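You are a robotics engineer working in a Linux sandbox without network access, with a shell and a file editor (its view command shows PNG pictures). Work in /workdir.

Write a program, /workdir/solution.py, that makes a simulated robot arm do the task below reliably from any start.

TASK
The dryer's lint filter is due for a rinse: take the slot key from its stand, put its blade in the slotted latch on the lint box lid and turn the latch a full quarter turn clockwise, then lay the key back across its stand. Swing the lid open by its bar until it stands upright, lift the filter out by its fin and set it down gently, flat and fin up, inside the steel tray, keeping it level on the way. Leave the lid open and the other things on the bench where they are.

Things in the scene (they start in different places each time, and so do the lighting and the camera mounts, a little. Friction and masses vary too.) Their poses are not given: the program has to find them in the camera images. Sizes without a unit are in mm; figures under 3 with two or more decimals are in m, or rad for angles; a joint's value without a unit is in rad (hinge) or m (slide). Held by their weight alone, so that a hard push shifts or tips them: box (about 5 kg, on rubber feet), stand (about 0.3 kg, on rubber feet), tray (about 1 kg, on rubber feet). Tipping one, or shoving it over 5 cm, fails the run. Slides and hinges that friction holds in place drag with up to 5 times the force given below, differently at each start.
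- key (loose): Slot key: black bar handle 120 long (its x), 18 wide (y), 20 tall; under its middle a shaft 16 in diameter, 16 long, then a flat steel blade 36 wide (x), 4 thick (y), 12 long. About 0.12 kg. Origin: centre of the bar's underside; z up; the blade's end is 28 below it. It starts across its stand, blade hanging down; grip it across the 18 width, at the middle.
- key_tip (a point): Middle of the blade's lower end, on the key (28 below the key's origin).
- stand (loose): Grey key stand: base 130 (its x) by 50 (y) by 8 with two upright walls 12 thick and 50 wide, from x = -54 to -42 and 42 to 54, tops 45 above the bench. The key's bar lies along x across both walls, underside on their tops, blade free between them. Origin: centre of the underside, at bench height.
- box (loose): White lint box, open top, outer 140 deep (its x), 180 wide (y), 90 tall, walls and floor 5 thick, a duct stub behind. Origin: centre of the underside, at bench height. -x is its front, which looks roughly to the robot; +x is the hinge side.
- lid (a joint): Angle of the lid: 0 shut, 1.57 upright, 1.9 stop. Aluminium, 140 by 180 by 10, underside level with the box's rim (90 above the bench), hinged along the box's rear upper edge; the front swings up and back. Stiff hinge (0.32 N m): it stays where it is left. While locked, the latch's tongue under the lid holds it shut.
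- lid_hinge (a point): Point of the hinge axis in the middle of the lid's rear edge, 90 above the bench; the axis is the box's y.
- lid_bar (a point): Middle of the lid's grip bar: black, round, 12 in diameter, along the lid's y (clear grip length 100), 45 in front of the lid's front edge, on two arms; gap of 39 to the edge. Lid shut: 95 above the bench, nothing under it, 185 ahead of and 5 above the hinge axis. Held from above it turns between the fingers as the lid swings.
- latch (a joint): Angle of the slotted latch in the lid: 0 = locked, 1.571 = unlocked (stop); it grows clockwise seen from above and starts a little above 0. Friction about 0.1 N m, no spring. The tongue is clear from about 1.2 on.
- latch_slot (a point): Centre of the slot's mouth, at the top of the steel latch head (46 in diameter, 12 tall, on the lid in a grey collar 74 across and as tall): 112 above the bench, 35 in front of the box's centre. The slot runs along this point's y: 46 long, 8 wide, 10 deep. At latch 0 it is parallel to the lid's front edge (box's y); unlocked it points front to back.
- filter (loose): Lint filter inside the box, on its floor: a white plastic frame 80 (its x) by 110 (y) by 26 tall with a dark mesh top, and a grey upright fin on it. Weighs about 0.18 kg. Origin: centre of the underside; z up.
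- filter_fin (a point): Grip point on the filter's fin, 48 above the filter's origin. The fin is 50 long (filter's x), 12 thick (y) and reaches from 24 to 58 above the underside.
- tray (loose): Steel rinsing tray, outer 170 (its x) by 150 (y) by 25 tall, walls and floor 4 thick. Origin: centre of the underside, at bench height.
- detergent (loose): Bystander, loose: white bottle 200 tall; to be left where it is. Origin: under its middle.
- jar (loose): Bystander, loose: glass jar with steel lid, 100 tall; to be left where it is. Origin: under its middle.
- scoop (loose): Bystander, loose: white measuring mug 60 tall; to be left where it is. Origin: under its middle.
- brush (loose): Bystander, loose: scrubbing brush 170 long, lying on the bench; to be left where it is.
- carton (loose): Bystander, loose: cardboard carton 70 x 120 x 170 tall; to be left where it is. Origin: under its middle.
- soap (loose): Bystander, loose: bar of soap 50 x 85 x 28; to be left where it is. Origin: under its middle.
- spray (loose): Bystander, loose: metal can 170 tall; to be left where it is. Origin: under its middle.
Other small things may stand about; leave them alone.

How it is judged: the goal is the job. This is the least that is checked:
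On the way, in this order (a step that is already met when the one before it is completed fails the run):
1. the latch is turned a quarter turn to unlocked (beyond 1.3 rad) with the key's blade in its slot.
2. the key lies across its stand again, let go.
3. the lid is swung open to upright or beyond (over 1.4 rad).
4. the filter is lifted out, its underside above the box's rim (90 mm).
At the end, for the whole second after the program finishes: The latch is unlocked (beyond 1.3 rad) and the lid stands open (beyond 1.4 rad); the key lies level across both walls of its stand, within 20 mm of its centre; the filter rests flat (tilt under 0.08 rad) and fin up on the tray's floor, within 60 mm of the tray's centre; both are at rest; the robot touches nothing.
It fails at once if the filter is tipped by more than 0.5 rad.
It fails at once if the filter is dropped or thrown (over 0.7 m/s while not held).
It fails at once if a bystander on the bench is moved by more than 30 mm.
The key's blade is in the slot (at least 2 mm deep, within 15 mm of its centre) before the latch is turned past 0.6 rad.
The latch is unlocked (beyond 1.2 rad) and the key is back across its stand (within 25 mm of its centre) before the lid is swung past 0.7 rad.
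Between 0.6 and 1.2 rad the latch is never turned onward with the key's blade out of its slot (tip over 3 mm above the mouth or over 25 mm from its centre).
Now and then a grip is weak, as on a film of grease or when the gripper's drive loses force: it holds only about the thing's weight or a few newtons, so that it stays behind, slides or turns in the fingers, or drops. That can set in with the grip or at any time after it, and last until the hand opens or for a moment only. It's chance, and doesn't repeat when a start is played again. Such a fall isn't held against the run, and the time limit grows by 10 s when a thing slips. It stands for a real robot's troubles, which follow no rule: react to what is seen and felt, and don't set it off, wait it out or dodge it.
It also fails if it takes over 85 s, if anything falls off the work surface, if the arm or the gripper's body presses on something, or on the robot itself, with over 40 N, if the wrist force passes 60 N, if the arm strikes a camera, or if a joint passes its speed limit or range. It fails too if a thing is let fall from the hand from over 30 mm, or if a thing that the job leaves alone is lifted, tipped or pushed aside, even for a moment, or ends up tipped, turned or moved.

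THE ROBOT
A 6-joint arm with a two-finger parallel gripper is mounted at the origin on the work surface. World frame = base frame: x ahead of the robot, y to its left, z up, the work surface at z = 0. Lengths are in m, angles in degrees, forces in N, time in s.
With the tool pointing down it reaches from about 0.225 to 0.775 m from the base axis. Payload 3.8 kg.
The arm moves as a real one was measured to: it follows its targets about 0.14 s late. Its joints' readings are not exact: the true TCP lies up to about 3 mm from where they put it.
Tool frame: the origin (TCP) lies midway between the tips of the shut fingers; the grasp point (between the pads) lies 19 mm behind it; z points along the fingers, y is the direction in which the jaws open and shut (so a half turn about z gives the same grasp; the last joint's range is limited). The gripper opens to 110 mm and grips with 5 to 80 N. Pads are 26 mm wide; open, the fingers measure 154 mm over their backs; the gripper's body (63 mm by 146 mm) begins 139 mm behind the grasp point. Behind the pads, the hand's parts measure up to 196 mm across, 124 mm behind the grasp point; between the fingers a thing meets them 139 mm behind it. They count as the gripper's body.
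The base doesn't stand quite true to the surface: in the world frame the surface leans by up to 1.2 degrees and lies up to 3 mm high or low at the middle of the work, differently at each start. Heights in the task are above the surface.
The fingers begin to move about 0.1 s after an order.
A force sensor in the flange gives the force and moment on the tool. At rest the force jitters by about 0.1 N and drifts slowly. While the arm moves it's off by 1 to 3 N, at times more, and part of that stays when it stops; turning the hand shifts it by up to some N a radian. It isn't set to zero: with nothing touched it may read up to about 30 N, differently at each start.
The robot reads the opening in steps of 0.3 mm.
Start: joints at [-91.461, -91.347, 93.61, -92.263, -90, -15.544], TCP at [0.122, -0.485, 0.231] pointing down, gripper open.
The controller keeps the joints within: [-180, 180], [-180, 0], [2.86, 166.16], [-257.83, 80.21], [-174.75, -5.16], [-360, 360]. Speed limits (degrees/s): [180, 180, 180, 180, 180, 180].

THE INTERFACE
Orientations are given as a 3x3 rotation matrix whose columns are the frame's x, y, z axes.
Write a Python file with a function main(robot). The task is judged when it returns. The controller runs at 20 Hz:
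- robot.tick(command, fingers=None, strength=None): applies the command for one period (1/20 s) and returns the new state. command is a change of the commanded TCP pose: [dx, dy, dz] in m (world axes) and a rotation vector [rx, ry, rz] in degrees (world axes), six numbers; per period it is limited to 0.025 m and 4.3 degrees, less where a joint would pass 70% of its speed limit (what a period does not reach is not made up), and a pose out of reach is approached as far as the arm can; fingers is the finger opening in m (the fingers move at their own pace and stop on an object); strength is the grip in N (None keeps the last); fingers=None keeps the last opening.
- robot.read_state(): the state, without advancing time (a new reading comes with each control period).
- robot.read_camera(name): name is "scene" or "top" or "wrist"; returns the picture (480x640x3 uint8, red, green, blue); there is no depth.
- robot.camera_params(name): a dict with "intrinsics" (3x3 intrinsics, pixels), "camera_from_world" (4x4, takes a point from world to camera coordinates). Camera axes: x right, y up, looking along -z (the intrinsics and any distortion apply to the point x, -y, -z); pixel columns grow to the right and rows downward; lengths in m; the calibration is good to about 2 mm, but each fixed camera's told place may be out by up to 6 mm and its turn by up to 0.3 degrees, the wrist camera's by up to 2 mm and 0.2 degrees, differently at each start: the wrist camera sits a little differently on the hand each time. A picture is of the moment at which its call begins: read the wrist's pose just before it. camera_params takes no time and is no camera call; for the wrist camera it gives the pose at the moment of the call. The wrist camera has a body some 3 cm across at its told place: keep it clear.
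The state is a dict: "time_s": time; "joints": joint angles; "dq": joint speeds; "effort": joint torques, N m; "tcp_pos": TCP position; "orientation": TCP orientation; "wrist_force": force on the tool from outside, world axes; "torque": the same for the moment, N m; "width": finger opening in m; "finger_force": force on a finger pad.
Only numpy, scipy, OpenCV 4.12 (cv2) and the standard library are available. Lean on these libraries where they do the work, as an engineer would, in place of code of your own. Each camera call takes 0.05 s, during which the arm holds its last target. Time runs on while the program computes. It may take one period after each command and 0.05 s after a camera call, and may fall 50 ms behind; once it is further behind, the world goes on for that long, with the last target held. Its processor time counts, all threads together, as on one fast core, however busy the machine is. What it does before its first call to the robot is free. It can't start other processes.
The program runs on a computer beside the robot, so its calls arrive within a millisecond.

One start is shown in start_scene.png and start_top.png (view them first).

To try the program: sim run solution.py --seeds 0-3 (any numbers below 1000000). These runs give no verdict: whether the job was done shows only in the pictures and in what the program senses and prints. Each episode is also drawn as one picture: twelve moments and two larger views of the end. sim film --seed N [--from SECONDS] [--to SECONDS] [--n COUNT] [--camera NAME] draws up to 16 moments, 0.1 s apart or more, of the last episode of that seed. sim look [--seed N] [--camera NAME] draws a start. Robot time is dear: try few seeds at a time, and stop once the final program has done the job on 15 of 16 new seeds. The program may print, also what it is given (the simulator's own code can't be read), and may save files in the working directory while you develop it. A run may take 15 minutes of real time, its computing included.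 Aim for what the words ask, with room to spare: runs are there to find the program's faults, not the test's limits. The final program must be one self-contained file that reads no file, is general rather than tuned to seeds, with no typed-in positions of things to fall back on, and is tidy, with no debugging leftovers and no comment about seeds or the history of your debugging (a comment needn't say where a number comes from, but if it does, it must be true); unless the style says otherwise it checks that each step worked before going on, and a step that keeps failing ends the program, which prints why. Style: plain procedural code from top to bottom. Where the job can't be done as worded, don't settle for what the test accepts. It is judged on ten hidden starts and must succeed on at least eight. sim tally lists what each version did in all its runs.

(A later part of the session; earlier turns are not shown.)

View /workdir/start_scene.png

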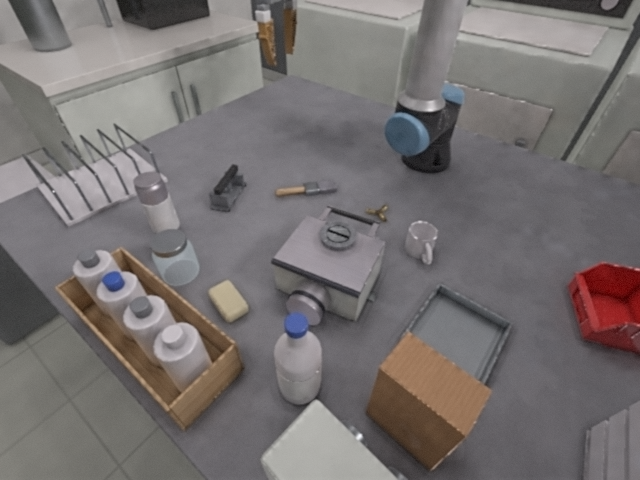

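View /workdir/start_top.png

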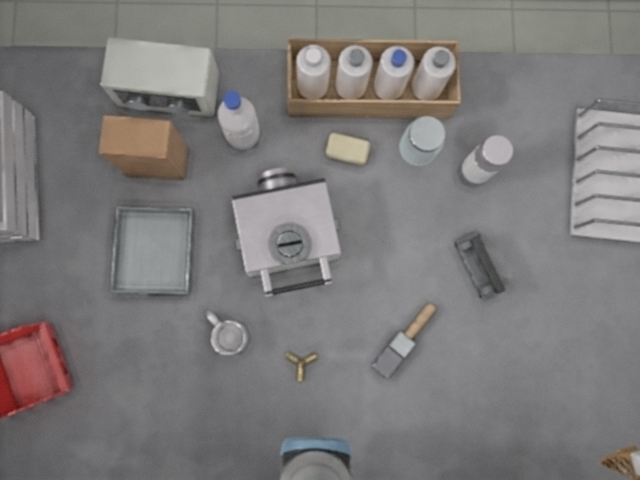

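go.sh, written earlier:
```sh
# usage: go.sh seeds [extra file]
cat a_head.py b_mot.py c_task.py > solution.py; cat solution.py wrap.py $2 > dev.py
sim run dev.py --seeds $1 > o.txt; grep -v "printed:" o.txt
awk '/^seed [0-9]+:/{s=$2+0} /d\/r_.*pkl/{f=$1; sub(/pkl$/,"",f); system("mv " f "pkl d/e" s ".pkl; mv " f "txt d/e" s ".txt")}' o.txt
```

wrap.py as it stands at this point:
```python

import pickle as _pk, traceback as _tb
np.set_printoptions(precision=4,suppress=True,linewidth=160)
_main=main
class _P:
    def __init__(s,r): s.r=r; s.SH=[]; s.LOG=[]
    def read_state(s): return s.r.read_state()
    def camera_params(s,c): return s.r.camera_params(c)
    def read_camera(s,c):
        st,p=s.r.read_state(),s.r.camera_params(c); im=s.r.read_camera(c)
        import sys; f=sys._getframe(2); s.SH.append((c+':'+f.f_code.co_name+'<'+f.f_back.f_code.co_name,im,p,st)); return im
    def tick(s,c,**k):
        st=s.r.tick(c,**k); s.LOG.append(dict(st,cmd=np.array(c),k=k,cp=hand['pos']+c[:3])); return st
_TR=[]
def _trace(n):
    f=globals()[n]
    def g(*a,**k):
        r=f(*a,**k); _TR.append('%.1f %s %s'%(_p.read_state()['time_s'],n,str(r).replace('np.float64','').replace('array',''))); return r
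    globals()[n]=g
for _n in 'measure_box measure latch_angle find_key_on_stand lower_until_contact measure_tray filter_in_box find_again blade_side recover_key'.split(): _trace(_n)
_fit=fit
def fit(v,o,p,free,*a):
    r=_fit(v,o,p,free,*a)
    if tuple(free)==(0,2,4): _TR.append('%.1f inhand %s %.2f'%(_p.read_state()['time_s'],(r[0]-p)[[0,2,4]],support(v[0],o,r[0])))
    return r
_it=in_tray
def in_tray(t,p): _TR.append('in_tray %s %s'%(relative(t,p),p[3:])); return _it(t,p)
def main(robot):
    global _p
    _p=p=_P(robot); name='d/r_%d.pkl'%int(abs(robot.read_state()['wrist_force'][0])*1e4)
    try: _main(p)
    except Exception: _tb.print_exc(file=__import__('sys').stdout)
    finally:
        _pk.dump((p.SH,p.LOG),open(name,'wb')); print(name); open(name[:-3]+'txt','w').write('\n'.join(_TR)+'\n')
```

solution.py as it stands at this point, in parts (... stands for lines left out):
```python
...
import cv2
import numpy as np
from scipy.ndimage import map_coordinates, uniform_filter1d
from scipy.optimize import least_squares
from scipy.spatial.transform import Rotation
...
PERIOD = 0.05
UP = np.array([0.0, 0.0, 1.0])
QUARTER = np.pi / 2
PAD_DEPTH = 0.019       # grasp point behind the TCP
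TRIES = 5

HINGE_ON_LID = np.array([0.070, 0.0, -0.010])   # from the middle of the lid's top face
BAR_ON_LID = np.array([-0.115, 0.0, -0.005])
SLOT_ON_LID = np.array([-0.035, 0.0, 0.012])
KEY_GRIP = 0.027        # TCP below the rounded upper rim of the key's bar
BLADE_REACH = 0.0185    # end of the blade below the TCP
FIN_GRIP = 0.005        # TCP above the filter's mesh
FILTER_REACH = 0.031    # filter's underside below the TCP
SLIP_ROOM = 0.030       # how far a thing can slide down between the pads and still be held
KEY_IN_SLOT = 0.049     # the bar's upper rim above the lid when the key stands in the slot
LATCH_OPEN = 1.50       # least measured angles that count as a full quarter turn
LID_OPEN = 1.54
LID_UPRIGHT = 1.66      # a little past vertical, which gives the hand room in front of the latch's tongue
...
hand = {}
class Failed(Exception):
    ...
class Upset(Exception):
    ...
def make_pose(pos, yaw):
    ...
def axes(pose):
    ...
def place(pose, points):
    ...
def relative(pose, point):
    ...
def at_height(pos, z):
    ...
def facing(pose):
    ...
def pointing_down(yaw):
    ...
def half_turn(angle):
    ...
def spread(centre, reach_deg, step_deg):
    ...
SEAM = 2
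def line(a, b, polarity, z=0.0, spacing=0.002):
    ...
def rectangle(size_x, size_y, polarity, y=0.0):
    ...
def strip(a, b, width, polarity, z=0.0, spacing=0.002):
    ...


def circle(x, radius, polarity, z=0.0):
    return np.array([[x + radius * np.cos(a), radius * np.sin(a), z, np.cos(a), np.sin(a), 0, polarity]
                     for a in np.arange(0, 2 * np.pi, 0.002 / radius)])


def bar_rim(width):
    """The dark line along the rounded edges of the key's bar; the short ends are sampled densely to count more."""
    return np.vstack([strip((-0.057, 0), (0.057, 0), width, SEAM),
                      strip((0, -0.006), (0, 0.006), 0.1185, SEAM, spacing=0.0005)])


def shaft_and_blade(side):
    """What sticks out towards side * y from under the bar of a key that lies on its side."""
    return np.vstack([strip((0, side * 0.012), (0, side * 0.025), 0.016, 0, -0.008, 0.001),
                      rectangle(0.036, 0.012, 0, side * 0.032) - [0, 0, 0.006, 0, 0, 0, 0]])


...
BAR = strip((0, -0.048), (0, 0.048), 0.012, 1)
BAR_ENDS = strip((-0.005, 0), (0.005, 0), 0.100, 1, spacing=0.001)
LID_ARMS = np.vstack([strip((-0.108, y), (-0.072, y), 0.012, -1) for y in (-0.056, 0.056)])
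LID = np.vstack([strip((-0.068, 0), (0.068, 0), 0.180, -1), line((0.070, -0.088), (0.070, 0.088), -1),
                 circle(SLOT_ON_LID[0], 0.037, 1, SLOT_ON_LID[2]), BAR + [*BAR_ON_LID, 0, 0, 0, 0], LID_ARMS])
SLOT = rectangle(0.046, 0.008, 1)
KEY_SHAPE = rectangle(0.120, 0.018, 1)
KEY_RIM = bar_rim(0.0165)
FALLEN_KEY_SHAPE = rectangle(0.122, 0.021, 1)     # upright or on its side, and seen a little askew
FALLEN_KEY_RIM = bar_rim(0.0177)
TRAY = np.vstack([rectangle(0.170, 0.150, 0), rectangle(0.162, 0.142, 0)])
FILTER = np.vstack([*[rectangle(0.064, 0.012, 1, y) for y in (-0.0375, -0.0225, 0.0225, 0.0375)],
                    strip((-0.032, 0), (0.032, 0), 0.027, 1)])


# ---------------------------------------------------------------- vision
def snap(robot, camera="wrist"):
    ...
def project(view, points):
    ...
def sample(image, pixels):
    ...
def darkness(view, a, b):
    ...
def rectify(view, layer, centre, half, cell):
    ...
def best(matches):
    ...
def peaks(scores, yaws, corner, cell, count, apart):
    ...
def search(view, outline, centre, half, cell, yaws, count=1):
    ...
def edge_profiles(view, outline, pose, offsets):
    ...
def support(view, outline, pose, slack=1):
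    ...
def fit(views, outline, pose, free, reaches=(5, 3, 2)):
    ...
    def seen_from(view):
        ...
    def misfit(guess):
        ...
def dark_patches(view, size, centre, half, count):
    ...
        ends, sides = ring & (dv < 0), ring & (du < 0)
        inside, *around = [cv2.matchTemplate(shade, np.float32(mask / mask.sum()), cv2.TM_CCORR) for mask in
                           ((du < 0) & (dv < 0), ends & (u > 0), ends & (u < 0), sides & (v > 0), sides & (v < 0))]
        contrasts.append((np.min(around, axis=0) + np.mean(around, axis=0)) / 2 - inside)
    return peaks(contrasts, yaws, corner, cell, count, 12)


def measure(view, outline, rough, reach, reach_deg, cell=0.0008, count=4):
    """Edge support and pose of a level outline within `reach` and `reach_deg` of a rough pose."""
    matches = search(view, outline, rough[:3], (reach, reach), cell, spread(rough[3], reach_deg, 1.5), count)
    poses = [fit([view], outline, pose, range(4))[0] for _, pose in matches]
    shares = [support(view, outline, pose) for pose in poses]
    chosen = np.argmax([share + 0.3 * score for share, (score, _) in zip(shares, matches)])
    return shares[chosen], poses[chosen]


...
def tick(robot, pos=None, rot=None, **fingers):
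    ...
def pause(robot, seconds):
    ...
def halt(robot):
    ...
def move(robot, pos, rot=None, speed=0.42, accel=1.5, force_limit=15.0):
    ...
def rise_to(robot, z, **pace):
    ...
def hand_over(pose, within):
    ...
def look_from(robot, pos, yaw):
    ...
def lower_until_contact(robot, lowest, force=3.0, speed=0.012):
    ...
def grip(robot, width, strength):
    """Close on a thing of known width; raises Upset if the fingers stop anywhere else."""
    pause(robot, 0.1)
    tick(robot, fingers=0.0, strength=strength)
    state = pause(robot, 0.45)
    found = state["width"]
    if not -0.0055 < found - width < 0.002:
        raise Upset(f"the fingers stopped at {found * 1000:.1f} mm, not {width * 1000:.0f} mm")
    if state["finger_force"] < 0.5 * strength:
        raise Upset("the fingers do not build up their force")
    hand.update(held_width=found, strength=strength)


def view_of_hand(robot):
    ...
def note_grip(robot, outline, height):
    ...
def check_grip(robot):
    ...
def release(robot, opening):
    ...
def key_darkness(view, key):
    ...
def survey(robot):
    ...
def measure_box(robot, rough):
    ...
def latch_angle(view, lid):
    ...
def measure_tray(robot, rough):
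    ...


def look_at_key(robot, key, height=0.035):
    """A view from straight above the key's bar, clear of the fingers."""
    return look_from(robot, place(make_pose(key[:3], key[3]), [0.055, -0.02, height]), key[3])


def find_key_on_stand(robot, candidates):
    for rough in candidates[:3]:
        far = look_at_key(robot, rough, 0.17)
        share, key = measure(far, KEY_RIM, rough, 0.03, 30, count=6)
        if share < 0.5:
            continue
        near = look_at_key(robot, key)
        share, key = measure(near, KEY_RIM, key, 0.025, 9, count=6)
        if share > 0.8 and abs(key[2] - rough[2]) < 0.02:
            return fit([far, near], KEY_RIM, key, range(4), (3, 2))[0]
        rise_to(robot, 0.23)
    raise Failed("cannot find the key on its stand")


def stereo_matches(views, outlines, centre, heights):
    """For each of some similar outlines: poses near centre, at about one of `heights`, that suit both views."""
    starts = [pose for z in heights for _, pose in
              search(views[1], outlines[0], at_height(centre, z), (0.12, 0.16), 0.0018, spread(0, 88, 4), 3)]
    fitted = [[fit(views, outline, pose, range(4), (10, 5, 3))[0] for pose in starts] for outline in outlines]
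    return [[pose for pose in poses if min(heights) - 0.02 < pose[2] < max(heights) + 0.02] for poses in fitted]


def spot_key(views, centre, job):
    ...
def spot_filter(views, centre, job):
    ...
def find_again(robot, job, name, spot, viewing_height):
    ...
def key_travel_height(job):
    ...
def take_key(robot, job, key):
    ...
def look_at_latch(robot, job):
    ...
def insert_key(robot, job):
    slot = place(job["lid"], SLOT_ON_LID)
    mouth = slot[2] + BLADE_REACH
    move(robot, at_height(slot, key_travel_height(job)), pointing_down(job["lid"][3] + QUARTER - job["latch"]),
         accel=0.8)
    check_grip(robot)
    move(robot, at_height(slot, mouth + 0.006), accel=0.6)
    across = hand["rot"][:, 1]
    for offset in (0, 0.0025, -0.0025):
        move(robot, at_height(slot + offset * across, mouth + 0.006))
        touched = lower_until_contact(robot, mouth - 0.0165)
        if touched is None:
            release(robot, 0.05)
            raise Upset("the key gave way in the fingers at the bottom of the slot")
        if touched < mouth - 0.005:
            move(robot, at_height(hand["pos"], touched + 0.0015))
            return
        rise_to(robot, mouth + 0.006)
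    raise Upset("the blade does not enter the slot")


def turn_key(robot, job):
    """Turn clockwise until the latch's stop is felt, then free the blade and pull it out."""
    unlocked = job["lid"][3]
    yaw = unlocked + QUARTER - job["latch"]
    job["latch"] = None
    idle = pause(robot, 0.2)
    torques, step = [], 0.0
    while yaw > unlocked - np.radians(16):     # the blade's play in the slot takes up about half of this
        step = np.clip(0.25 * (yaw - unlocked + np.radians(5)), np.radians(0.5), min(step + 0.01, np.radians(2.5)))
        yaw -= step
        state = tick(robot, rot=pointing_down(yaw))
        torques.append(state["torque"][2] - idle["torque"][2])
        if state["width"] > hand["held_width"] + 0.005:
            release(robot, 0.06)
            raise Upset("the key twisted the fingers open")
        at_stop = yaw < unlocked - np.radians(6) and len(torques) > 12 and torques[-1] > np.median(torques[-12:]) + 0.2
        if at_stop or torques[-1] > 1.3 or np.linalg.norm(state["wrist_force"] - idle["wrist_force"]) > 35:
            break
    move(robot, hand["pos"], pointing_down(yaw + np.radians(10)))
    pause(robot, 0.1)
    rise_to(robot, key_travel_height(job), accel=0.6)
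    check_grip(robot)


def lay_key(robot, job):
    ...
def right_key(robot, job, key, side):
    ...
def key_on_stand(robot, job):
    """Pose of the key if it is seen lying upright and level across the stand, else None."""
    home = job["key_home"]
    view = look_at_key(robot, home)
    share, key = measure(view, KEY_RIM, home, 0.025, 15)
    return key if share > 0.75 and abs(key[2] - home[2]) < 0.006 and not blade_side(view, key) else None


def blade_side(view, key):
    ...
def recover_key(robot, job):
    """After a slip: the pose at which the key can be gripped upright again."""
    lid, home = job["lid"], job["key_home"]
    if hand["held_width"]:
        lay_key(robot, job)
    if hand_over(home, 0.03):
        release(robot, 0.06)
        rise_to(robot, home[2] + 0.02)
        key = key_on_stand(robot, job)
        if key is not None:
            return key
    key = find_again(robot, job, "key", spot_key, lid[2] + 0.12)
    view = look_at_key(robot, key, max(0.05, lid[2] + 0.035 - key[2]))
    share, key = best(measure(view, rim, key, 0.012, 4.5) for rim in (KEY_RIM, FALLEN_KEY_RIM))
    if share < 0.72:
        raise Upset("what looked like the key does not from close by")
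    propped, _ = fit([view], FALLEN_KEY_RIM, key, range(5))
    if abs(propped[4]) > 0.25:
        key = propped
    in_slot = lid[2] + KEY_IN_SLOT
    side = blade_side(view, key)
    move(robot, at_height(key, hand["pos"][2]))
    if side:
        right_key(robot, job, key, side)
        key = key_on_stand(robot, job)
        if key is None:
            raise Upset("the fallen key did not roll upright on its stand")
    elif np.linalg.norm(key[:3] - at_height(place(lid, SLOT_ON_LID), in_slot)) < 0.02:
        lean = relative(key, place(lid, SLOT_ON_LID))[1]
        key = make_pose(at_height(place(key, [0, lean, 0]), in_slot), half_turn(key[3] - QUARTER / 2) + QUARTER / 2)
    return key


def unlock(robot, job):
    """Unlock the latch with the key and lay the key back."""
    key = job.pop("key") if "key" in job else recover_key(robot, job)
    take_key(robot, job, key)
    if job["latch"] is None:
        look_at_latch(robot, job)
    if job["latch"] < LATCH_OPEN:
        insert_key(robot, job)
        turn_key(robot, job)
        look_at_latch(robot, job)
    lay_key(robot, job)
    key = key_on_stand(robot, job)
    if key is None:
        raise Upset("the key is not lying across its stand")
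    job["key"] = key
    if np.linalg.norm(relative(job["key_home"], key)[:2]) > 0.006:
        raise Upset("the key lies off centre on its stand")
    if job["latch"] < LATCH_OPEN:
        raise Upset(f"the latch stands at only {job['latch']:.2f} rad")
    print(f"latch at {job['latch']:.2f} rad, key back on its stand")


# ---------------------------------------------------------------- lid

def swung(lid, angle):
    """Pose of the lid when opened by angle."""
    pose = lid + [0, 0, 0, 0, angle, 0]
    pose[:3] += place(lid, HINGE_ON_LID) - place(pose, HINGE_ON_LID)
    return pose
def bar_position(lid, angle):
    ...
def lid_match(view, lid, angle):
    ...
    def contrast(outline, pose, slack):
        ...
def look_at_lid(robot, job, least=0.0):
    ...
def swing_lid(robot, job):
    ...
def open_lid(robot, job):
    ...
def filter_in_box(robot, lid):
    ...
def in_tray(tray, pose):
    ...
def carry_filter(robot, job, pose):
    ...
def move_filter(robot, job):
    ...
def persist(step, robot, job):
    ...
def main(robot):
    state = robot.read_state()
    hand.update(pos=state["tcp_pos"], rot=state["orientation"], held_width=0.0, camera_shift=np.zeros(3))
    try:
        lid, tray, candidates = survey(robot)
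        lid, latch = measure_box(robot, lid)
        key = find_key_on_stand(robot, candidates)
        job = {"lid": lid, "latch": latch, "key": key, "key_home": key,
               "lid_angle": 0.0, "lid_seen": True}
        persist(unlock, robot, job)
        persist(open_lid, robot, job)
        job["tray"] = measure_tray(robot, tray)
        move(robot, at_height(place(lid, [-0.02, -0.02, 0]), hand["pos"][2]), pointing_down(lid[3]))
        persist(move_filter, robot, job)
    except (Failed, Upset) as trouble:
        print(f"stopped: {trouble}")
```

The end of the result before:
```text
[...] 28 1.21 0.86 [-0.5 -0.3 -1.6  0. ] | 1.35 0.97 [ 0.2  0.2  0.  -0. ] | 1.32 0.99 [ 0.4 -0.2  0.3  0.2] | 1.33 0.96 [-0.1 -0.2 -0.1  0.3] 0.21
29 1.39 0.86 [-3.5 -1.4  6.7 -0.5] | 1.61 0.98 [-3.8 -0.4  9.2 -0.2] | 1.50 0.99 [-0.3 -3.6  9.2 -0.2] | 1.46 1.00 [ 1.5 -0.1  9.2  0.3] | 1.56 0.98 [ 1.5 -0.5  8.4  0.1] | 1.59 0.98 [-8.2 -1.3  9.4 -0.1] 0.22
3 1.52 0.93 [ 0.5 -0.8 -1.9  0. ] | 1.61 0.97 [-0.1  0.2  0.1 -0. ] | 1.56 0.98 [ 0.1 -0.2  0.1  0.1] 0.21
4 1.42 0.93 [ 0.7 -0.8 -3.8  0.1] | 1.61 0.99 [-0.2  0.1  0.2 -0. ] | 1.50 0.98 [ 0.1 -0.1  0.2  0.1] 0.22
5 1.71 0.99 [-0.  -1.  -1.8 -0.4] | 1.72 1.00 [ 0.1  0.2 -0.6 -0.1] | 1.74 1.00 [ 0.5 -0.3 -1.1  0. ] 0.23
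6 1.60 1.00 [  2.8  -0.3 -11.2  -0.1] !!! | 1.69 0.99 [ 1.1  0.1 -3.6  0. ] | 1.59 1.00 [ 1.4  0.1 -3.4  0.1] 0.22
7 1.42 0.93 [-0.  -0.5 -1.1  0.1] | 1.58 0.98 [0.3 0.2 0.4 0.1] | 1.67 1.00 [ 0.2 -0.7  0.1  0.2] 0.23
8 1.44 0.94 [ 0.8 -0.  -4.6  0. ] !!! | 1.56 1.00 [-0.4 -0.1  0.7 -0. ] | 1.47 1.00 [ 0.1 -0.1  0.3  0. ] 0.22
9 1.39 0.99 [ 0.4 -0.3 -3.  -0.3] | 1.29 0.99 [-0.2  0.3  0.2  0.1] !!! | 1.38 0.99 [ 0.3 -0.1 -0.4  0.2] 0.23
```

```bash
cd /workdir; python3 - <<'E'
s=open('a_head.py').read()
a=s.index("def bar_rim"); b=s.index("def shaft_and_blade")
s=s[:a]+'''def key_bar(length, width, polarity):
    """Outline of the key's bar; the short ends are sampled densely so that they count for more."""
    return np.vstack([strip((-0.057, 0), (0.057, 0), width, polarity),
                      strip((0, -0.006), (0, 0.006), length, polarity, spacing=0.0005)])


'''+s[b:]
s=s.replace("KEY_RIM = bar_rim(0.0165)","KEY_EDGE = key_bar(0.120, 0.018, 1)\nKEY_RIM = key_bar(0.1185, 0.0165, SEAM)           # the dark line along the bar's rounded edges").replace("bar_rim(0.0177)","key_bar(0.1185, 0.0177, SEAM)")
s=s.replace("def measure(view, outline, rough, reach, reach_deg, cell=0.0008, count=4):","def measure(view, outline, rough, reach, reach_deg, cell):").replace("reach_deg, 1.5), count)","reach_deg, 1.5), 4)")
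s=s.replace("BLADE_REACH = 0.0185    #","BLADE_REACH = 0.0185    #")
open('a_head.py','w').write(s)
s=open('c_task.py').read()
a=s.index("def find_key_on_stand"); b=s.index("def stereo_matches")
s=s[:a]+'''def key_likeness(view, key):
    """High where the picture shows a plain top inside a dark rim with brighter surroundings."""
    edges = sum(np.tanh(edge_profiles(view, outline, key, [-0.5, 0, 0.5])[2].max(axis=1) / scale).mean()
                for outline, scale in ((KEY_RIM, 0.2), (KEY_EDGE, 0.3)))
    x, y = np.mgrid[-0.0565:0.057:0.001, -0.005:0.0055:0.001]
    top = sample(view["shade"], project(view, place(key, np.dstack([x, y, 0 * x]))))
    along = top.mean(axis=1)
    return edges - np.abs(along[2:] - along[:-2]).max() - np.ptp(top.mean(axis=0))


def measure_key(view, rough, reach, reach_deg, rim=KEY_RIM):
    """Edge support and pose of the key's bar. Several heights are tried, since the bar's length depends on it."""
    _, aligned = search(view, rim, rough[:3], (reach, reach), 0.001, spread(rough[3], reach_deg, 1.5))[0]
    poses = [fit([view], rim, pose, range(4), (3, 1.5))[0] for dz in (-0.009, -0.003, 0.003, 0.009) for _, pose in
             search(view, rim, rough[:3] + dz * UP, (reach, reach), 0.0008, spread(aligned[3], 5, 1), 3)]
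    _, key = best((key_likeness(view, pose), pose) for pose in poses)
    return support(view, rim, key), key


def find_key_on_stand(robot, candidates, lid):
    height = lid[2] - 0.038
    for rough in candidates[:3]:
        view = look_at_key(robot, rough, 0.17)
        share, key = measure_key(view, make_pose(at_height(rough, height), rough[3]), 0.03, 30)
        if share < 0.5:
            continue
        rough = make_pose(at_height(key, height), key[3])
        share, key = measure_key(look_at_key(robot, rough), rough, 0.025, 9)
        if share > 0.8 and abs(key[2] - height) < 0.016:
            return key
        rise_to(robot, height + 0.17)
    raise Failed("cannot find the key on its stand")


'''+s[b:]
s=s.replace("find_key_on_stand(robot, candidates)\n","find_key_on_stand(robot, candidates, lid)\n")
s=s.replace("since the bar's length depends on it","as its apparent length varies with them")
s=s.replace("measure(view, KEY_RIM, home, 0.025, 15)","measure_key(view, home, 0.022, 15)").replace("abs(key[2] - home[2]) < 0.006","abs(key[2] - home[2]) < 0.007")
s=s.replace("measure(view, rim, key, 0.012, 4.5)","measure_key(view, key, 0.012, 4.5, rim)")
a=s.index("        touched = lower_until_contact(robot, mouth"); b=s.index("        rise_to(robot, mouth + 0.006)")
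s=s[:a]+'''        touched = lower_until_contact(robot, mouth - 0.018)
        if touched is None or touched < mouth - 0.005:
            move(robot, hand["pos"] + 0.0015 * UP)
            return
'''+s[b:]
s=s.replace('''def turn_key(''','''def secure_key(robot, job):
    """While the slot supports the key: take a fresh grip if this one has weakened or slid."""
    try:
        check_grip(robot)
    except Upset as trouble:
        print(f"gripping the key afresh in the slot: {trouble}")
        release(robot, 0.03)
        move(robot, at_height(hand["pos"], job["lid"][2] + KEY_IN_SLOT - KEY_GRIP))
        grip(robot, 0.018, 60)
        note_grip(robot, KEY_RIM, KEY_GRIP)
        move(robot, hand["pos"] + 0.001 * UP)


def turn_key(''')
s=s.replace('''    job["latch"] = None
    idle = pause(robot, 0.2)''','''    job["latch"] = None
    secure_key(robot, job)
    idle = pause(robot, 0.15)''')
s=s.replace('''    pause(robot, 0.1)
    rise_to(robot, key_travel_height(job), accel=0.6)''','''    pause(robot, 0.15)
    secure_key(robot, job)
    rise_to(robot, key_travel_height(job), accel=0.6)''')
a=s.index("def unlock"); b=s.index("# ---------------------------------------------------------------- lid")
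s=s[:a]+'''def key_work_left(job, key):
    """What is still wrong with the latch and the key, if anything."""
    if job["latch"] is None or job["latch"] < LATCH_OPEN:
        return "the latch is not fully turned"
    if key is None or np.abs(relative(job["key_home"], key)).max() > 0.007:
        return "the key is not lying across the middle of its stand"
    return None


def unlock(robot, job):
    """Unlock the latch with the key and lay the key back."""
    key = recover_key(robot, job) if job["key"] is None else job["key"]
    if key_work_left(job, key):
        job["key"] = None
        take_key(robot, job, key)
        if job["latch"] is None:
            look_at_latch(robot, job)
        if job["latch"] < LATCH_OPEN:
            insert_key(robot, job)
            turn_key(robot, job)
            look_at_latch(robot, job)
        lay_key(robot, job)
        job["key"] = key = key_on_stand(robot, job)
    if key_work_left(job, key):
        raise Upset(key_work_left(job, key))
    print(f"latch at {job['latch']:.2f} rad, key back on its stand")


'''+s[b:]
s=s.replace('''        job = {"lid"''','''        # What is known of the scene; "latch" and "key" are None while they have to be looked at again.
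        job = {"lid"''')
open('c_task.py','w').write(s)
s=open('wrap.py').read().replace("'measure_box measure ","'measure_box measure measure_key ");open('wrap.py','w').write(s)
E
cat a_head.py b_mot.py c_task.py > solution.py; awk 'length>120' solution.py; python3 -m pyflakes solution.py 2>&1 | head; cat solution.py | sed -n '1,45p;300,800p'
```

```bash
cd /workdir; bash go.sh 29-32 | grep -v -E "drawn|pkl"; grep -h -E "inhand|lower" d/e29.txt d/e30.txt
```

```text
"""Unlock the lint box with the slot key, open its lid and move the filter to the rinsing tray.

The fixed cameras find things roughly; the wrist camera measures them by fitting their outlines.
A pose is [x, y, z, yaw, pitch, roll]. Lengths are in m and angles in rad.
"""
import cv2
import numpy as np
from scipy.ndimage import map_coordinates, uniform_filter1d
from scipy.optimize import least_squares
from scipy.spatial.transform import Rotation

cv2.setNumThreads(1)

PERIOD = 0.05
UP = np.array([0.0, 0.0, 1.0])
QUARTER = np.pi / 2
PAD_DEPTH = 0.019       # grasp point behind the TCP
TRIES = 5

HINGE_ON_LID = np.array([0.070, 0.0, -0.010])   # from the middle of the lid's top face
BAR_ON_LID = np.array([-0.115, 0.0, -0.005])
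SLOT_ON_LID = np.array([-0.035, 0.0, 0.012])
KEY_GRIP = 0.027        # TCP below the rounded upper rim of the key's bar
BLADE_REACH = 0.0185    # end of the blade below the TCP
FIN_GRIP = 0.005        # TCP above the filter's mesh
FILTER_REACH = 0.031    # filter's underside below the TCP
SLIP_ROOM = 0.030       # how far a thing can slide down between the pads and still be held
KEY_IN_SLOT = 0.049     # the bar's upper rim above the lid when the key stands in the slot
LATCH_OPEN = 1.50       # least measured angles that count as a full quarter turn
LID_OPEN = 1.54
LID_UPRIGHT = 1.66      # a little past vertical, which gives the hand room in front of the latch's tongue

# The commanded pose ("pos", "rot"); the present grip ("held_width", 0 when empty, "strength", "grip_look");
# the wrist camera's offset from its told place, in tool axes ("camera_shift").
hand = {}


class Failed(Exception):
    """A step cannot be completed."""


class Upset(Exception):
    """An attempt went wrong; the step may be tried again."""


        ends, sides = ring & (dv < 0), ring & (du < 0)
        inside, *around = [cv2.matchTemplate(shade, np.float32(mask / mask.sum()), cv2.TM_CCORR) for mask in
                           ((du < 0) & (dv < 0), ends & (u > 0), ends & (u < 0), sides & (v > 0), sides & (v < 0))]
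        contrasts.append((np.min(around, axis=0) + np.mean(around, axis=0)) / 2 - inside)
    return peaks(contrasts, yaws, corner, cell, count, 12)


def measure(view, outline, rough, reach, reach_deg, cell):
    """Edge support and pose of a level outline within `reach` and `reach_deg` of a rough pose."""
    matches = search(view, outline, rough[:3], (reach, reach), cell, spread(rough[3], reach_deg, 1.5), 4)
    poses = [fit([view], outline, pose, range(4))[0] for _, pose in matches]
    shares = [support(view, outline, pose) for pose in poses]
    chosen = np.argmax([share + 0.3 * score for share, (score, _) in zip(shares, matches)])
    return shares[chosen], poses[chosen]


# ---------------------------------------------------------------- motion

def tick(robot, pos=None, rot=None, **fingers):
    """Command an absolute TCP pose for one period; raises Upset if a held thing has left the fingers."""
    pos = hand["pos"] if pos is None else np.array(pos)
    rot = hand["rot"] if rot is None else rot
    turn = Rotation.from_matrix(rot @ hand["rot"].T).as_rotvec(degrees=True)
    state = robot.tick(np.r_[pos - hand["pos"], turn], **fingers)
    hand.update(pos=pos, rot=rot)
    if hand["held_width"] and state["width"] < 0.5 * hand["held_width"]:
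        hand["held_width"] = 0.0
        raise Upset("it slipped out of the fingers")
    return state


def pause(robot, seconds):
    for _ in range(round(seconds / PERIOD)):
        state = tick(robot)
    return state


def halt(robot):
    """Take back the part of the commanded motion that the lagging arm has not made yet."""
    target = robot.read_state()["tcp_pos"]
    for pos in np.linspace(hand["pos"], target, int(np.linalg.norm(target - hand["pos"]) / 0.02) + 2)[1:]:
        tick(robot, pos)


def move(robot, pos, rot=None, speed=0.42, accel=1.5, force_limit=15.0):
    """Smooth straight move; raises Upset if the hand runs into something."""
    start, start_rot = hand["pos"], hand["rot"]
    turn = np.zeros(3) if rot is None else Rotation.from_matrix(rot @ start_rot.T).as_rotvec()
    distance = np.linalg.norm(pos - start)
    base_turn = np.arctan2(pos[1], pos[0]) - np.arctan2(start[1], start[0])
    duration = max(1.5 * distance / speed, np.sqrt(6 * distance / accel), 1.5 * np.linalg.norm(turn) / 1.42,
                   1.5 * abs(turn[2] - base_turn) / 1.85, np.sqrt(0.5 * np.linalg.norm(turn)), PERIOD)
    count = int(np.ceil(duration / PERIOD))
    idle = robot.read_state()["wrist_force"]
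    for t in np.arange(1, count + 1) / count:
        share = t * t * (3 - 2 * t)
        state = tick(robot, start + share * (pos - start), Rotation.from_rotvec(share * turn).as_matrix() @ start_rot)
        if np.linalg.norm(state["wrist_force"] - idle) > force_limit + 10 * share * np.linalg.norm(turn):
            halt(robot)
            raise Upset("the hand met an obstacle")


def rise_to(robot, z, **pace):
    if hand["pos"][2] < z - 0.001:
        move(robot, at_height(hand["pos"], z), **pace)


def hand_over(pose, within):
    return np.linalg.norm(hand["pos"][:2] - pose[:2]) < within


def look_from(robot, pos, yaw):
    move(robot, pos, pointing_down(yaw))
    pause(robot, 0.35)
    return snap(robot)


def lower_until_contact(robot, lowest, force=3.0, speed=0.012):
    """Creep down until the wrist feels support; returns the TCP's height there, or None if it felt none."""
    pause(robot, 0.2)
    idle = np.mean([tick(robot)["wrist_force"][2] for _ in range(2)])
    while True:
        state = tick(robot, hand["pos"] - speed * PERIOD * UP)
        touching = state["wrist_force"][2] - idle > force
        if touching or hand["pos"][2] < lowest:
            halt(robot)
            return state["tcp_pos"][2] if touching else None


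def grip(robot, width, strength):
    """Close on a thing of known width; raises Upset if the fingers stop anywhere else."""
    pause(robot, 0.1)
    tick(robot, fingers=0.0, strength=strength)
    state = pause(robot, 0.45)
    found = state["width"]
    if not -0.0055 < found - width < 0.002:
        raise Upset(f"the fingers stopped at {found * 1000:.1f} mm, not {width * 1000:.0f} mm")
    if state["finger_force"] < 0.5 * strength:
        raise Upset("the fingers do not build up their force")
    hand.update(held_width=found, strength=strength)


def view_of_hand(robot):
    """A wrist picture in whose frame the TCP is the origin and the fingers point down."""
    view = snap(robot)
    tool = np.c_[view["tool"] @ np.diag([1, -1, -1]), view["tcp"]]
    return dict(view, matrix=view["matrix"] @ np.vstack([tool, [0, 0, 0, 1]]))


def note_grip(robot, outline, height):
    """Remember how the thing just gripped, with its outline `height` above the TCP, sits in the fingers."""
    view = view_of_hand(robot)
    pose, _ = fit([view], outline, make_pose(height * UP, 0), (0, 1, 3))
    pose, _ = fit([view], outline, pose, (0, 2, 4))
    hand["grip_look"] = outline, pose, support(view, outline, pose)


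def check_grip(robot):
    """Raises Upset if the held thing has slid or turned since note_grip, or the fingers have lost force."""
    outline, before, share = hand["grip_look"]
    view = view_of_hand(robot)
    pose, _ = fit([view], outline, before, (0, 2, 4))
    moved = pose - before
    if support(view, outline, pose) < 0.6 * share or np.linalg.norm(moved[:3]) > 0.004 or abs(moved[4]) > 0.1:
        raise Upset("it shifted in the fingers")
    if robot.read_state()["finger_force"] < 0.5 * hand["strength"]:
        raise Upset("the fingers lost their force")


def release(robot, opening):
    hand["held_width"] = 0.0
    tick(robot, fingers=opening)
    pause(robot, 0.35)


# ---------------------------------------------------------------- finding things

def key_darkness(view, key):
    return darkness(view, place(key, [-0.05, 0, 0]), place(key, [0.05, 0, 0]))


def survey(robot):
    """Rough poses from the fixed cameras: the lid, the tray, and candidates for the key, best first."""
    top, scene = snap(robot, "top"), snap(robot, "scene")
    bench, half = np.array([0.5, 0.0, 0.0]), (0.25, 0.48)   # the bench ahead of the arm, within its reach
    _, lid = search(top, LID, bench + 0.100 * UP, half, 0.0025, spread(0, 42, 3))[0]
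    _, tray = search(top, TRAY, bench + 0.025 * UP, half, 0.0025, spread(0, 88.5, 3))[0]
    keys = []
    for contrast, stand in dark_patches(top, (0.125, 0.055), bench + 0.03 * UP, half, 10):
        if np.linalg.norm(relative(lid, stand)[:2]) < 0.15:
            continue
        above, key = search(top, KEY_SHAPE, at_height(stand, 0.063), (0.02, 0.02), 0.002, spread(stand[3], 21, 3))[0]
        aside, same = search(scene, KEY_SHAPE, at_height(key, 0.06), (0.012, 0.012), 0.002, spread(key[3], 3, 3))[0]
        keys.append((2 * contrast + above + aside + key_darkness(top, key) + key_darkness(scene, same), key))
    return lid, tray, [key for _, key in sorted(keys, key=lambda entry: -entry[0])]


def measure_box(robot, rough):
    """Pose of the shut lid and the latch's angle. Two views a quarter turn apart also calibrate the camera."""
    above = place(rough, SLOT_ON_LID) + 0.06 * UP
    views = [look_from(robot, above, rough[3] + turn) for turn in (QUARTER, 0)]
    _, lid = search(views[1], LID, rough[:3], (0.025, 0.025), 0.0015, spread(rough[3], 5, 1))[0]
    lid, _ = fit(views, LID, lid, (0, 1, 2, 3, 6, 7), (8, 4))
    lid, hand["camera_shift"] = fit(views, LID, lid, range(8), (8, 4, 2))
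    view = snap(robot)
    if support(view, LID, lid) < 0.6:
        raise Failed("cannot find the lint box")
    return lid, latch_angle(view, lid)


def latch_angle(view, lid):
    _, slot = search(view, SLOT, place(lid, SLOT_ON_LID), (0.005, 0.005), 0.0007,
                     spread(lid[3] + QUARTER / 2, 57, 3))[0]
    slot, _ = fit([view], SLOT, slot, (0, 1, 3))
    if support(view, SLOT, slot) < 0.6:
        raise Upset("cannot see the latch's slot")
    return lid[3] + QUARTER - slot[3]


def measure_tray(robot, rough):
    """Pose of the tray's rim, with the yaw of whichever side points most nearly ahead."""
    move(robot, at_height(rough, hand["pos"][2]), pointing_down(rough[3]))
    pause(robot, 0.35)
    views = [snap(robot), look_from(robot, place(rough, [0.0, -0.02, 0.19]), rough[3])]
    share, tray = best(measure(views[1], TRAY, make_pose(rough[:3], rough[3] + turn), 0.035, 6, 0.0012)
                       for turn in (0, QUARTER))
    if share < 0.55:
        raise Failed("cannot find the tray")
    tray, _ = fit(views, TRAY, tray, range(4), (3, 2))
    return make_pose(tray[:3], half_turn(2 * tray[3]) / 2)


def look_at_key(robot, key, height=0.035):
    """A view from straight above the key's bar, clear of the fingers."""
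    return look_from(robot, place(make_pose(key[:3], key[3]), [0.055, -0.02, height]), key[3])


def key_likeness(view, key):
    """High where the picture shows a plain top inside a dark rim with brighter surroundings."""
    edges = sum(np.tanh(edge_profiles(view, outline, key, [-0.5, 0, 0.5])[2].max(axis=1) / scale).mean()
                for outline, scale in ((KEY_RIM, 0.2), (KEY_EDGE, 0.3)))
    x, y = np.mgrid[-0.0565:0.057:0.001, -0.005:0.0055:0.001]
    top = sample(view["shade"], project(view, place(key, np.dstack([x, y, 0 * x]))))
    along = top.mean(axis=1)
    return edges - np.abs(along[2:] - along[:-2]).max() - np.ptp(top.mean(axis=0))


def measure_key(view, rough, reach, reach_deg, rim=KEY_RIM):
    """Edge support and pose of the key's bar. Several heights are tried, as its apparent length varies with them."""
    _, aligned = search(view, rim, rough[:3], (reach, reach), 0.001, spread(rough[3], reach_deg, 1.5))[0]
    poses = [fit([view], rim, pose, range(4), (3, 1.5))[0] for dz in (-0.009, -0.003, 0.003, 0.009) for _, pose in
             search(view, rim, rough[:3] + dz * UP, (reach, reach), 0.0008, spread(aligned[3], 5, 1), 3)]
    _, key = best((key_likeness(view, pose), pose) for pose in poses)
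    return support(view, rim, key), key


def find_key_on_stand(robot, candidates, lid):
    height = lid[2] - 0.038
    for rough in candidates[:3]:
        view = look_at_key(robot, rough, 0.17)
        share, key = measure_key(view, make_pose(at_height(rough, height), rough[3]), 0.03, 30)
        if share < 0.5:
            continue
        rough = make_pose(at_height(key, height), key[3])
        share, key = measure_key(look_at_key(robot, rough), rough, 0.025, 9)
        if share > 0.8 and abs(key[2] - height) < 0.016:
            return key
        rise_to(robot, height + 0.17)
    raise Failed("cannot find the key on its stand")


def stereo_matches(views, outlines, centre, heights):
    """For each of some similar outlines: poses near centre, at about one of `heights`, that suit both views."""
    starts = [pose for z in heights for _, pose in
              search(views[1], outlines[0], at_height(centre, z), (0.12, 0.16), 0.0018, spread(0, 88, 4), 3)]
    fitted = [[fit(views, outline, pose, range(4), (10, 5, 3))[0] for pose in starts] for outline in outlines]
    return [[pose for pose in poses if min(heights) - 0.02 < pose[2] < max(heights) + 0.02] for poses in fitted]


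def spot_key(views, centre, job):
    """Quality and pose of what may be the key, ignoring the lid's black bar and anything inside or under the lid."""
    lid, home = job["lid"], job["key_home"]
    for view in views:
        ends = project(view, place(lid, BAR_ON_LID + [[0, -0.062, 0], [0, 0.062, 0]]))
        cv2.line(view["useful"], *ends.astype(int).tolist(), 0, 24)
    heights = home[2] - 0.047, home[2], lid[2] + 0.020, lid[2] + KEY_IN_SLOT     # bench, stand, lid, slot
    fallen, upright = stereo_matches(views, (FALLEN_KEY_SHAPE, KEY_SHAPE), centre, heights)
    options = [(KEY_RIM, fit(views, KEY_RIM, key, range(4))[0], 1) for key in upright]
    options += [(FALLEN_KEY_SHAPE, key, 3) for key in fallen]
    return [(min(support(view, outline, key, slack) + 0.5 * min(key_darkness(view, key) - 0.4, 0) for view in views),
             key) for outline, key, slack in options
            if key[2] > lid[2] or np.any(np.abs(relative(lid, key)[:2] + [0.025, 0]) > 0.1)]


def spot_filter(views, centre, job):
    """Quality and pose, tilt included, of what may be the filter."""
    lid, tray = job["lid"], job["tray"]
    heights = tray[2] + 0.003, tray[2] + 0.018, lid[2] - 0.04, lid[2] + 0.016
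    poses = [fit(views, FILTER, pose, range(6))[0] for pose in stereo_matches(views, [FILTER], centre, heights)[0]]
    return [(min(support(view, FILTER, pose) for view in views), pose) for pose in poses]


def find_again(robot, job, name, spot, viewing_height):
    """Pose of a thing that was let go or lost near the hand; `spot` proposes poses from a pair of views."""
    lost_at = hand["pos"]
    release(robot, robot.read_state()["width"] + 0.015)
    rise_to(robot, viewing_height)
    tick(robot, fingers=0.11)
    for offset in ([0.02, 0, 0], [0.10, 0, 0], [-0.10, 0, 0]):
        centre = lost_at + offset
        views = [look_from(robot, at_height(centre + [0.03, side, 0], viewing_height), 0) for side in (0.01, -0.05)]
        quality, pose = best(spot(views, centre, job))
        if quality > 0.78:
            return pose
    raise Failed(f"cannot find the {name} again")


# ---------------------------------------------------------------- key and latch

def key_travel_height(job):
    return place(job["lid"], SLOT_ON_LID)[2] + BLADE_REACH + SLIP_ROOM


def take_key(robot, job, key):
    """Grip the upright key across the middle of its bar and lift it."""
    tick(robot, fingers=0.05)
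    move(robot, place(key, [0, 0, 0.012]), facing(key))
    move(robot, place(key, [0, 0, -KEY_GRIP]), speed=0.1)
    grip(robot, 0.018, 60)
    note_grip(robot, KEY_RIM, KEY_GRIP)
    rise_to(robot, hand["pos"][2] + 0.025, accel=0.6)
    check_grip(robot)
    move(robot, at_height(hand["pos"], max(hand["pos"][2], key_travel_height(job))), pointing_down(key[3]), accel=0.8)
    check_grip(robot)


def look_at_latch(robot, job):
    """Read the latch's angle from beside it, on the stand's side, so that the held key does not hide it."""
    lid = job["lid"]
    side = np.sign(relative(lid, job["key_home"])[1])
    beside = place(lid, SLOT_ON_LID + [0.015, side * 0.05, 0])
    job["latch"] = latch_angle(look_from(robot, at_height(beside, key_travel_height(job)), lid[3]), lid)


def insert_key(robot, job):
    slot = place(job["lid"], SLOT_ON_LID)
    mouth = slot[2] + BLADE_REACH
    move(robot, at_height(slot, key_travel_height(job)), pointing_down(job["lid"][3] + QUARTER - job["latch"]),
         accel=0.8)
    check_grip(robot)
    move(robot, at_height(slot, mouth + 0.006), accel=0.6)
    across = hand["rot"][:, 1]
    for offset in (0, 0.0025, -0.0025):
        move(robot, at_height(slot + offset * across, mouth + 0.006))
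        touched = lower_until_contact(robot, mouth - 0.018)
        if touched is None or touched < mouth - 0.005:
            move(robot, hand["pos"] + 0.0015 * UP)
            return
        rise_to(robot, mouth + 0.006)
    raise Upset("the blade does not enter the slot")


def secure_key(robot, job):
    """While the slot supports the key: take a fresh grip if this one has weakened or slid."""
    try:
        check_grip(robot)
    except Upset as trouble:
        print(f"gripping the key afresh in the slot: {trouble}")
        release(robot, 0.03)
        move(robot, at_height(hand["pos"], job["lid"][2] + KEY_IN_SLOT - KEY_GRIP))
        grip(robot, 0.018, 60)
        note_grip(robot, KEY_RIM, KEY_GRIP)
        move(robot, hand["pos"] + 0.001 * UP)


def turn_key(robot, job):
    """Turn clockwise until the latch's stop is felt, then free the blade and pull it out."""
    unlocked = job["lid"][3]
    yaw = unlocked + QUARTER - job["latch"]
    job["latch"] = None
    secure_key(robot, job)
    idle = pause(robot, 0.15)
    torques, step = [], 0.0
    while yaw > unlocked - np.radians(16):     # the blade's play in the slot takes up about half of this
        step = np.clip(0.25 * (yaw - unlocked + np.radians(5)), np.radians(0.5), min(step + 0.01, np.radians(2.5)))
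        yaw -= step
        state = tick(robot, rot=pointing_down(yaw))
        torques.append(state["torque"][2] - idle["torque"][2])
        if state["width"] > hand["held_width"] + 0.005:
            release(robot, 0.06)
            raise Upset("the key twisted the fingers open")
        at_stop = yaw < unlocked - np.radians(6) and len(torques) > 12 and torques[-1] > np.median(torques[-12:]) + 0.2
        if at_stop or torques[-1] > 1.3 or np.linalg.norm(state["wrist_force"] - idle["wrist_force"]) > 35:
            break
    move(robot, hand["pos"], pointing_down(yaw + np.radians(10)))
    pause(robot, 0.15)
    secure_key(robot, job)
    rise_to(robot, key_travel_height(job), accel=0.6)
    check_grip(robot)


def lay_key(robot, job):
    """Lay the held key across the stand, where it first lay, and let go."""
    home = job["key_home"]
    resting = home[2] - KEY_GRIP
    if not hand_over(home, 0.02):
        rise_to(robot, key_travel_height(job), accel=0.6)
        move(robot, at_height(home, hand["pos"][2]), facing(home), accel=0.8)
    move(robot, at_height(home, resting + SLIP_ROOM), facing(home), accel=0.8)
    try:
        check_grip(robot)
    except Upset as trouble:
        print(f"feeling for the stand: {trouble}")
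    else:
        move(robot, at_height(home, resting + 0.006), accel=0.6)
    lower_until_contact(robot, resting - 0.008)
    release(robot, 0.05)
    rise_to(robot, home[2] + 0.02)


def right_key(robot, job, key, side):
    """Put a key that lies on its side across the stand, then press its blade down so that it rolls upright."""
    home = job["key_home"]
    tick(robot, fingers=0.068)
    move(robot, place(key, [0, side * 0.014, 0.02]), facing(key), speed=0.15)
    move(robot, place(key, [0, side * 0.014, -0.008]), speed=0.06)
    if lower_until_contact(robot, hand["pos"][2] - 0.007) is not None:
        move(robot, hand["pos"] + 0.0015 * UP)
    grip(robot, 0.048, 30)
    rise_to(robot, key_travel_height(job), accel=0.8)
    over = place(home, [0, -side * 0.002, 0])
    move(robot, at_height(over, hand["pos"][2]), facing(home), accel=0.8)
    move(robot, over, accel=0.8)
    lower_until_contact(robot, home[2] - 0.024)
    release(robot, 0.07)
    rise_to(robot, home[2] + 0.005)
    move(robot, place(home, [0, -side * 0.018, 0.005]))    # one fingertip over the blade
    move(robot, hand["pos"] - 0.044 * UP, speed=0.05)
    release(robot, 0.09)
    rise_to(robot, home[2] + 0.02)


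def key_on_stand(robot, job):
    """Pose of the key if it is seen lying upright and level across the stand, else None."""
    home = job["key_home"]
    view = look_at_key(robot, home)
    share, key = measure_key(view, home, 0.022, 15)
    return key if share > 0.75 and abs(key[2] - home[2]) < 0.007 and not blade_side(view, key) else None


def blade_side(view, key):
    """The side (+1 or -1 along its y) to which the blade of a fallen key points; 0 if it is hidden under the bar."""
    left, right = (support(view, shaft_and_blade(side), fit([view], shaft_and_blade(side), key, (0, 1), (4, 2))[0])
                   for side in (1, -1))
    return int(np.sign(left - right)) if max(left, right) > 0.7 and abs(left - right) > 0.2 else 0


def recover_key(robot, job):
    """After a slip: the pose at which the key can be gripped upright again."""
    lid, home = job["lid"], job["key_home"]
    if hand["held_width"]:
        lay_key(robot, job)
    if hand_over(home, 0.03):
        release(robot, 0.06)
        rise_to(robot, home[2] + 0.02)
        key = key_on_stand(robot, job)
        if key is not None:
            return key
    key = find_again(robot, job, "key", spot_key, lid[2] + 0.12)
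    view = look_at_key(robot, key, max(0.05, lid[2] + 0.035 - key[2]))
    share, key = best(measure_key(view, key, 0.012, 4.5, rim) for rim in (KEY_RIM, FALLEN_KEY_RIM))
    if share < 0.72:
        raise Upset("what looked like the key does not from close by")
    propped, _ = fit([view], FALLEN_KEY_RIM, key, range(5))
    if abs(propped[4]) > 0.25:
        key = propped
    in_slot = lid[2] + KEY_IN_SLOT
    side = blade_side(view, key)
    move(robot, at_height(key, hand["pos"][2]))
    if side:
        right_key(robot, job, key, side)
        key = key_on_stand(robot, job)
        if key is None:
            raise Upset("the fallen key did not roll upright on its stand")
    elif np.linalg.norm(key[:3] - at_height(place(lid, SLOT_ON_LID), in_slot)) < 0.02:
        lean = relative(key, place(lid, SLOT_ON_LID))[1]
        key = make_pose(at_height(place(key, [0, lean, 0]), in_slot), half_turn(key[3] - QUARTER / 2) + QUARTER / 2)
    return key


def key_work_left(job, key):
    """What is still wrong with the latch and the key, if anything."""
    if job["latch"] is None or job["latch"] < LATCH_OPEN:
        return "the latch is not fully turned"
    if key is None or np.abs(relative(job["key_home"], key)).max() > 0.007:
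        return "the key is not lying across the middle of its stand"
    return None


def unlock(robot, job):
    """Unlock the latch with the key and lay the key back."""
    key = recover_key(robot, job) if job["key"] is None else job["key"]
    if key_work_left(job, key):
        job["key"] = None
        take_key(robot, job, key)
        if job["latch"] is None:
            look_at_latch(robot, job)
        if job["latch"] < LATCH_OPEN:
            insert_key(robot, job)
            turn_key(robot, job)
            look_at_latch(robot, job)
        lay_key(robot, job)
        job["key"] = key = key_on_stand(robot, job)
    if key_work_left(job, key):
        raise Upset(key_work_left(job, key))
    print(f"latch at {job['latch']:.2f} rad, key back on its stand")


# ---------------------------------------------------------------- lid

def swung(lid, angle):
    """Pose of the lid when opened by angle."""
    pose = lid + [0, 0, 0, 0, angle, 0]
    pose[:3] += place(lid, HINGE_ON_LID) - place(pose, HINGE_ON_LID)
    return pose


def bar_position(lid, angle):
    return place(swung(lid, angle), BAR_ON_LID)


def lid_match(view, lid, angle):
    """How well the picture shows, at this angle of the lid, a dark bar with both its edges between bright arms."""
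    def contrast(outline, pose, slack):
        strength = edge_profiles(view, outline, pose, np.arange(-slack, slack + 1.0))[2]
        return np.tanh(strength / 0.2).mean(axis=0)

    bar = make_pose(bar_position(lid, angle), lid[3])
    edges = min(contrast(edge, bar, 2).max() for edge in np.split(BAR, 2))
    if edges < 0.2:
        return 0.0
```

```text
seed 29: ran (57.58 s, 2.48 s of it while the program computed)
  peaks (forces smoothed over 0.04 s; joint_speed as a share of its limit): {'wrist_N': 13.32, 'joint_speed': 0.43}
    latch at 1.57 rad, key back on its stand
    lid at 1.65 rad
    filter in the tray, 1 mm from its centre
seed 30: ran (75.72 s, 2.87 s of it while the program computed)
  peaks (forces smoothed over 0.04 s; joint_speed as a share of its limit): {'wrist_N': 13.51, 'joint_speed': 0.58}
    unlock, at 14.8 s: the fingers lost their force
    feeling for the stand: the fingers lost their force
    unlock, at 25.0 s: the fingers do not build up their force
    latch at 1.58 rad, key back on its stand
    lid at 1.64 rad
    filter in the tray, 2 mm from its centre
seed 31: ran (58.16 s, 2.46 s of it while the program computed)
  peaks (forces smoothed over 0.04 s; joint_speed as a share of its limit): {'wrist_N': 12.31, 'joint_speed': 0.43}
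    latch at 1.58 rad, key back on its stand
    lid at 1.65 rad
    filter in the tray, 1 mm from its centre
seed 32: ran (56.58 s, 2.38 s of it while the program computed)
  peaks (forces smoothed over 0.04 s; joint_speed as a share of its limit): {'wrist_N': 12.05, 'joint_speed': 0.6}
    latch at 1.58 rad, key back on its stand
    lid at 1.63 rad
    filter in the tray, 1 mm from its centre
4 run
11.4 inhand [ 0.0001 -0.0003 -0.0052] 0.99
12.0 inhand [-0.0001  0.0004  0.0044] 0.98
12.9 inhand [-0.0001  0.0012 -0.0037] 1.00
14.6 inhand [-0.0001  0.0007 -0.0205] 1.00
17.1 lower_until_contact 0.11955755800238521
17.2 inhand [ 0.0001  0.0001 -0.0254] 1.00
20.6 inhand [-0.      0.0006  0.0043] 0.99
21.3 inhand [ 0.0001  0.001  -0.0087] 1.00
24.6 inhand [-0.0001  0.0007  0.007 ] 0.98
26.1 lower_until_contact 0.04157670465623345
46.7 inhand [-0.0007  0.0042 -0.0338] 0.99
48.7 inhand [ 0.0002 -0.0002 -0.0277] 0.99
54.3 lower_until_contact 0.029703395490414484
11.2 inhand [ 0.0002 -0.0004 -0.0187] 0.97
11.7 inhand [-0.0001  0.0012 -0.0081] 1.00
12.7 inhand [-0.0002  0.0007  0.0244] 0.96
14.8 inhand [-0.0002  0.0007  0.0312] 0.99
17.9 inhand [-0.0002  0.0013 -0.0002] 1.00
20.9 lower_until_contact 0.027081666492519373
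28.8 inhand [ 0.0002 -0.0007 -0.0099] 0.98
29.4 inhand [-0.0001  0.001   0.0019] 0.99
30.3 inhand [-0.0002  0.0006  0.0218] 1.00
32.5 inhand [0.0001 0.001  0.0142] 0.95
34.8 lower_until_contact 0.11622906302928442
35.0 inhand [0.0002 0.0013 0.0072] 0.96
38.6 inhand [0.0008 0.0008 0.0208] 0.96
39.3 inhand [0.0006 0.0013 0.0308] 0.98
42.7 inhand [-0.0003  0.0012  0.0293] 0.99
44.2 lower_until_contact 0.02735038490318866
65.5 inhand [-0.0008  0.0041 -0.0215] 1.00
67.3 inhand [ 0.0005 -0.0032 -0.049 ] 0.98
72.4 lower_until_contact 0.03653852857736102
```

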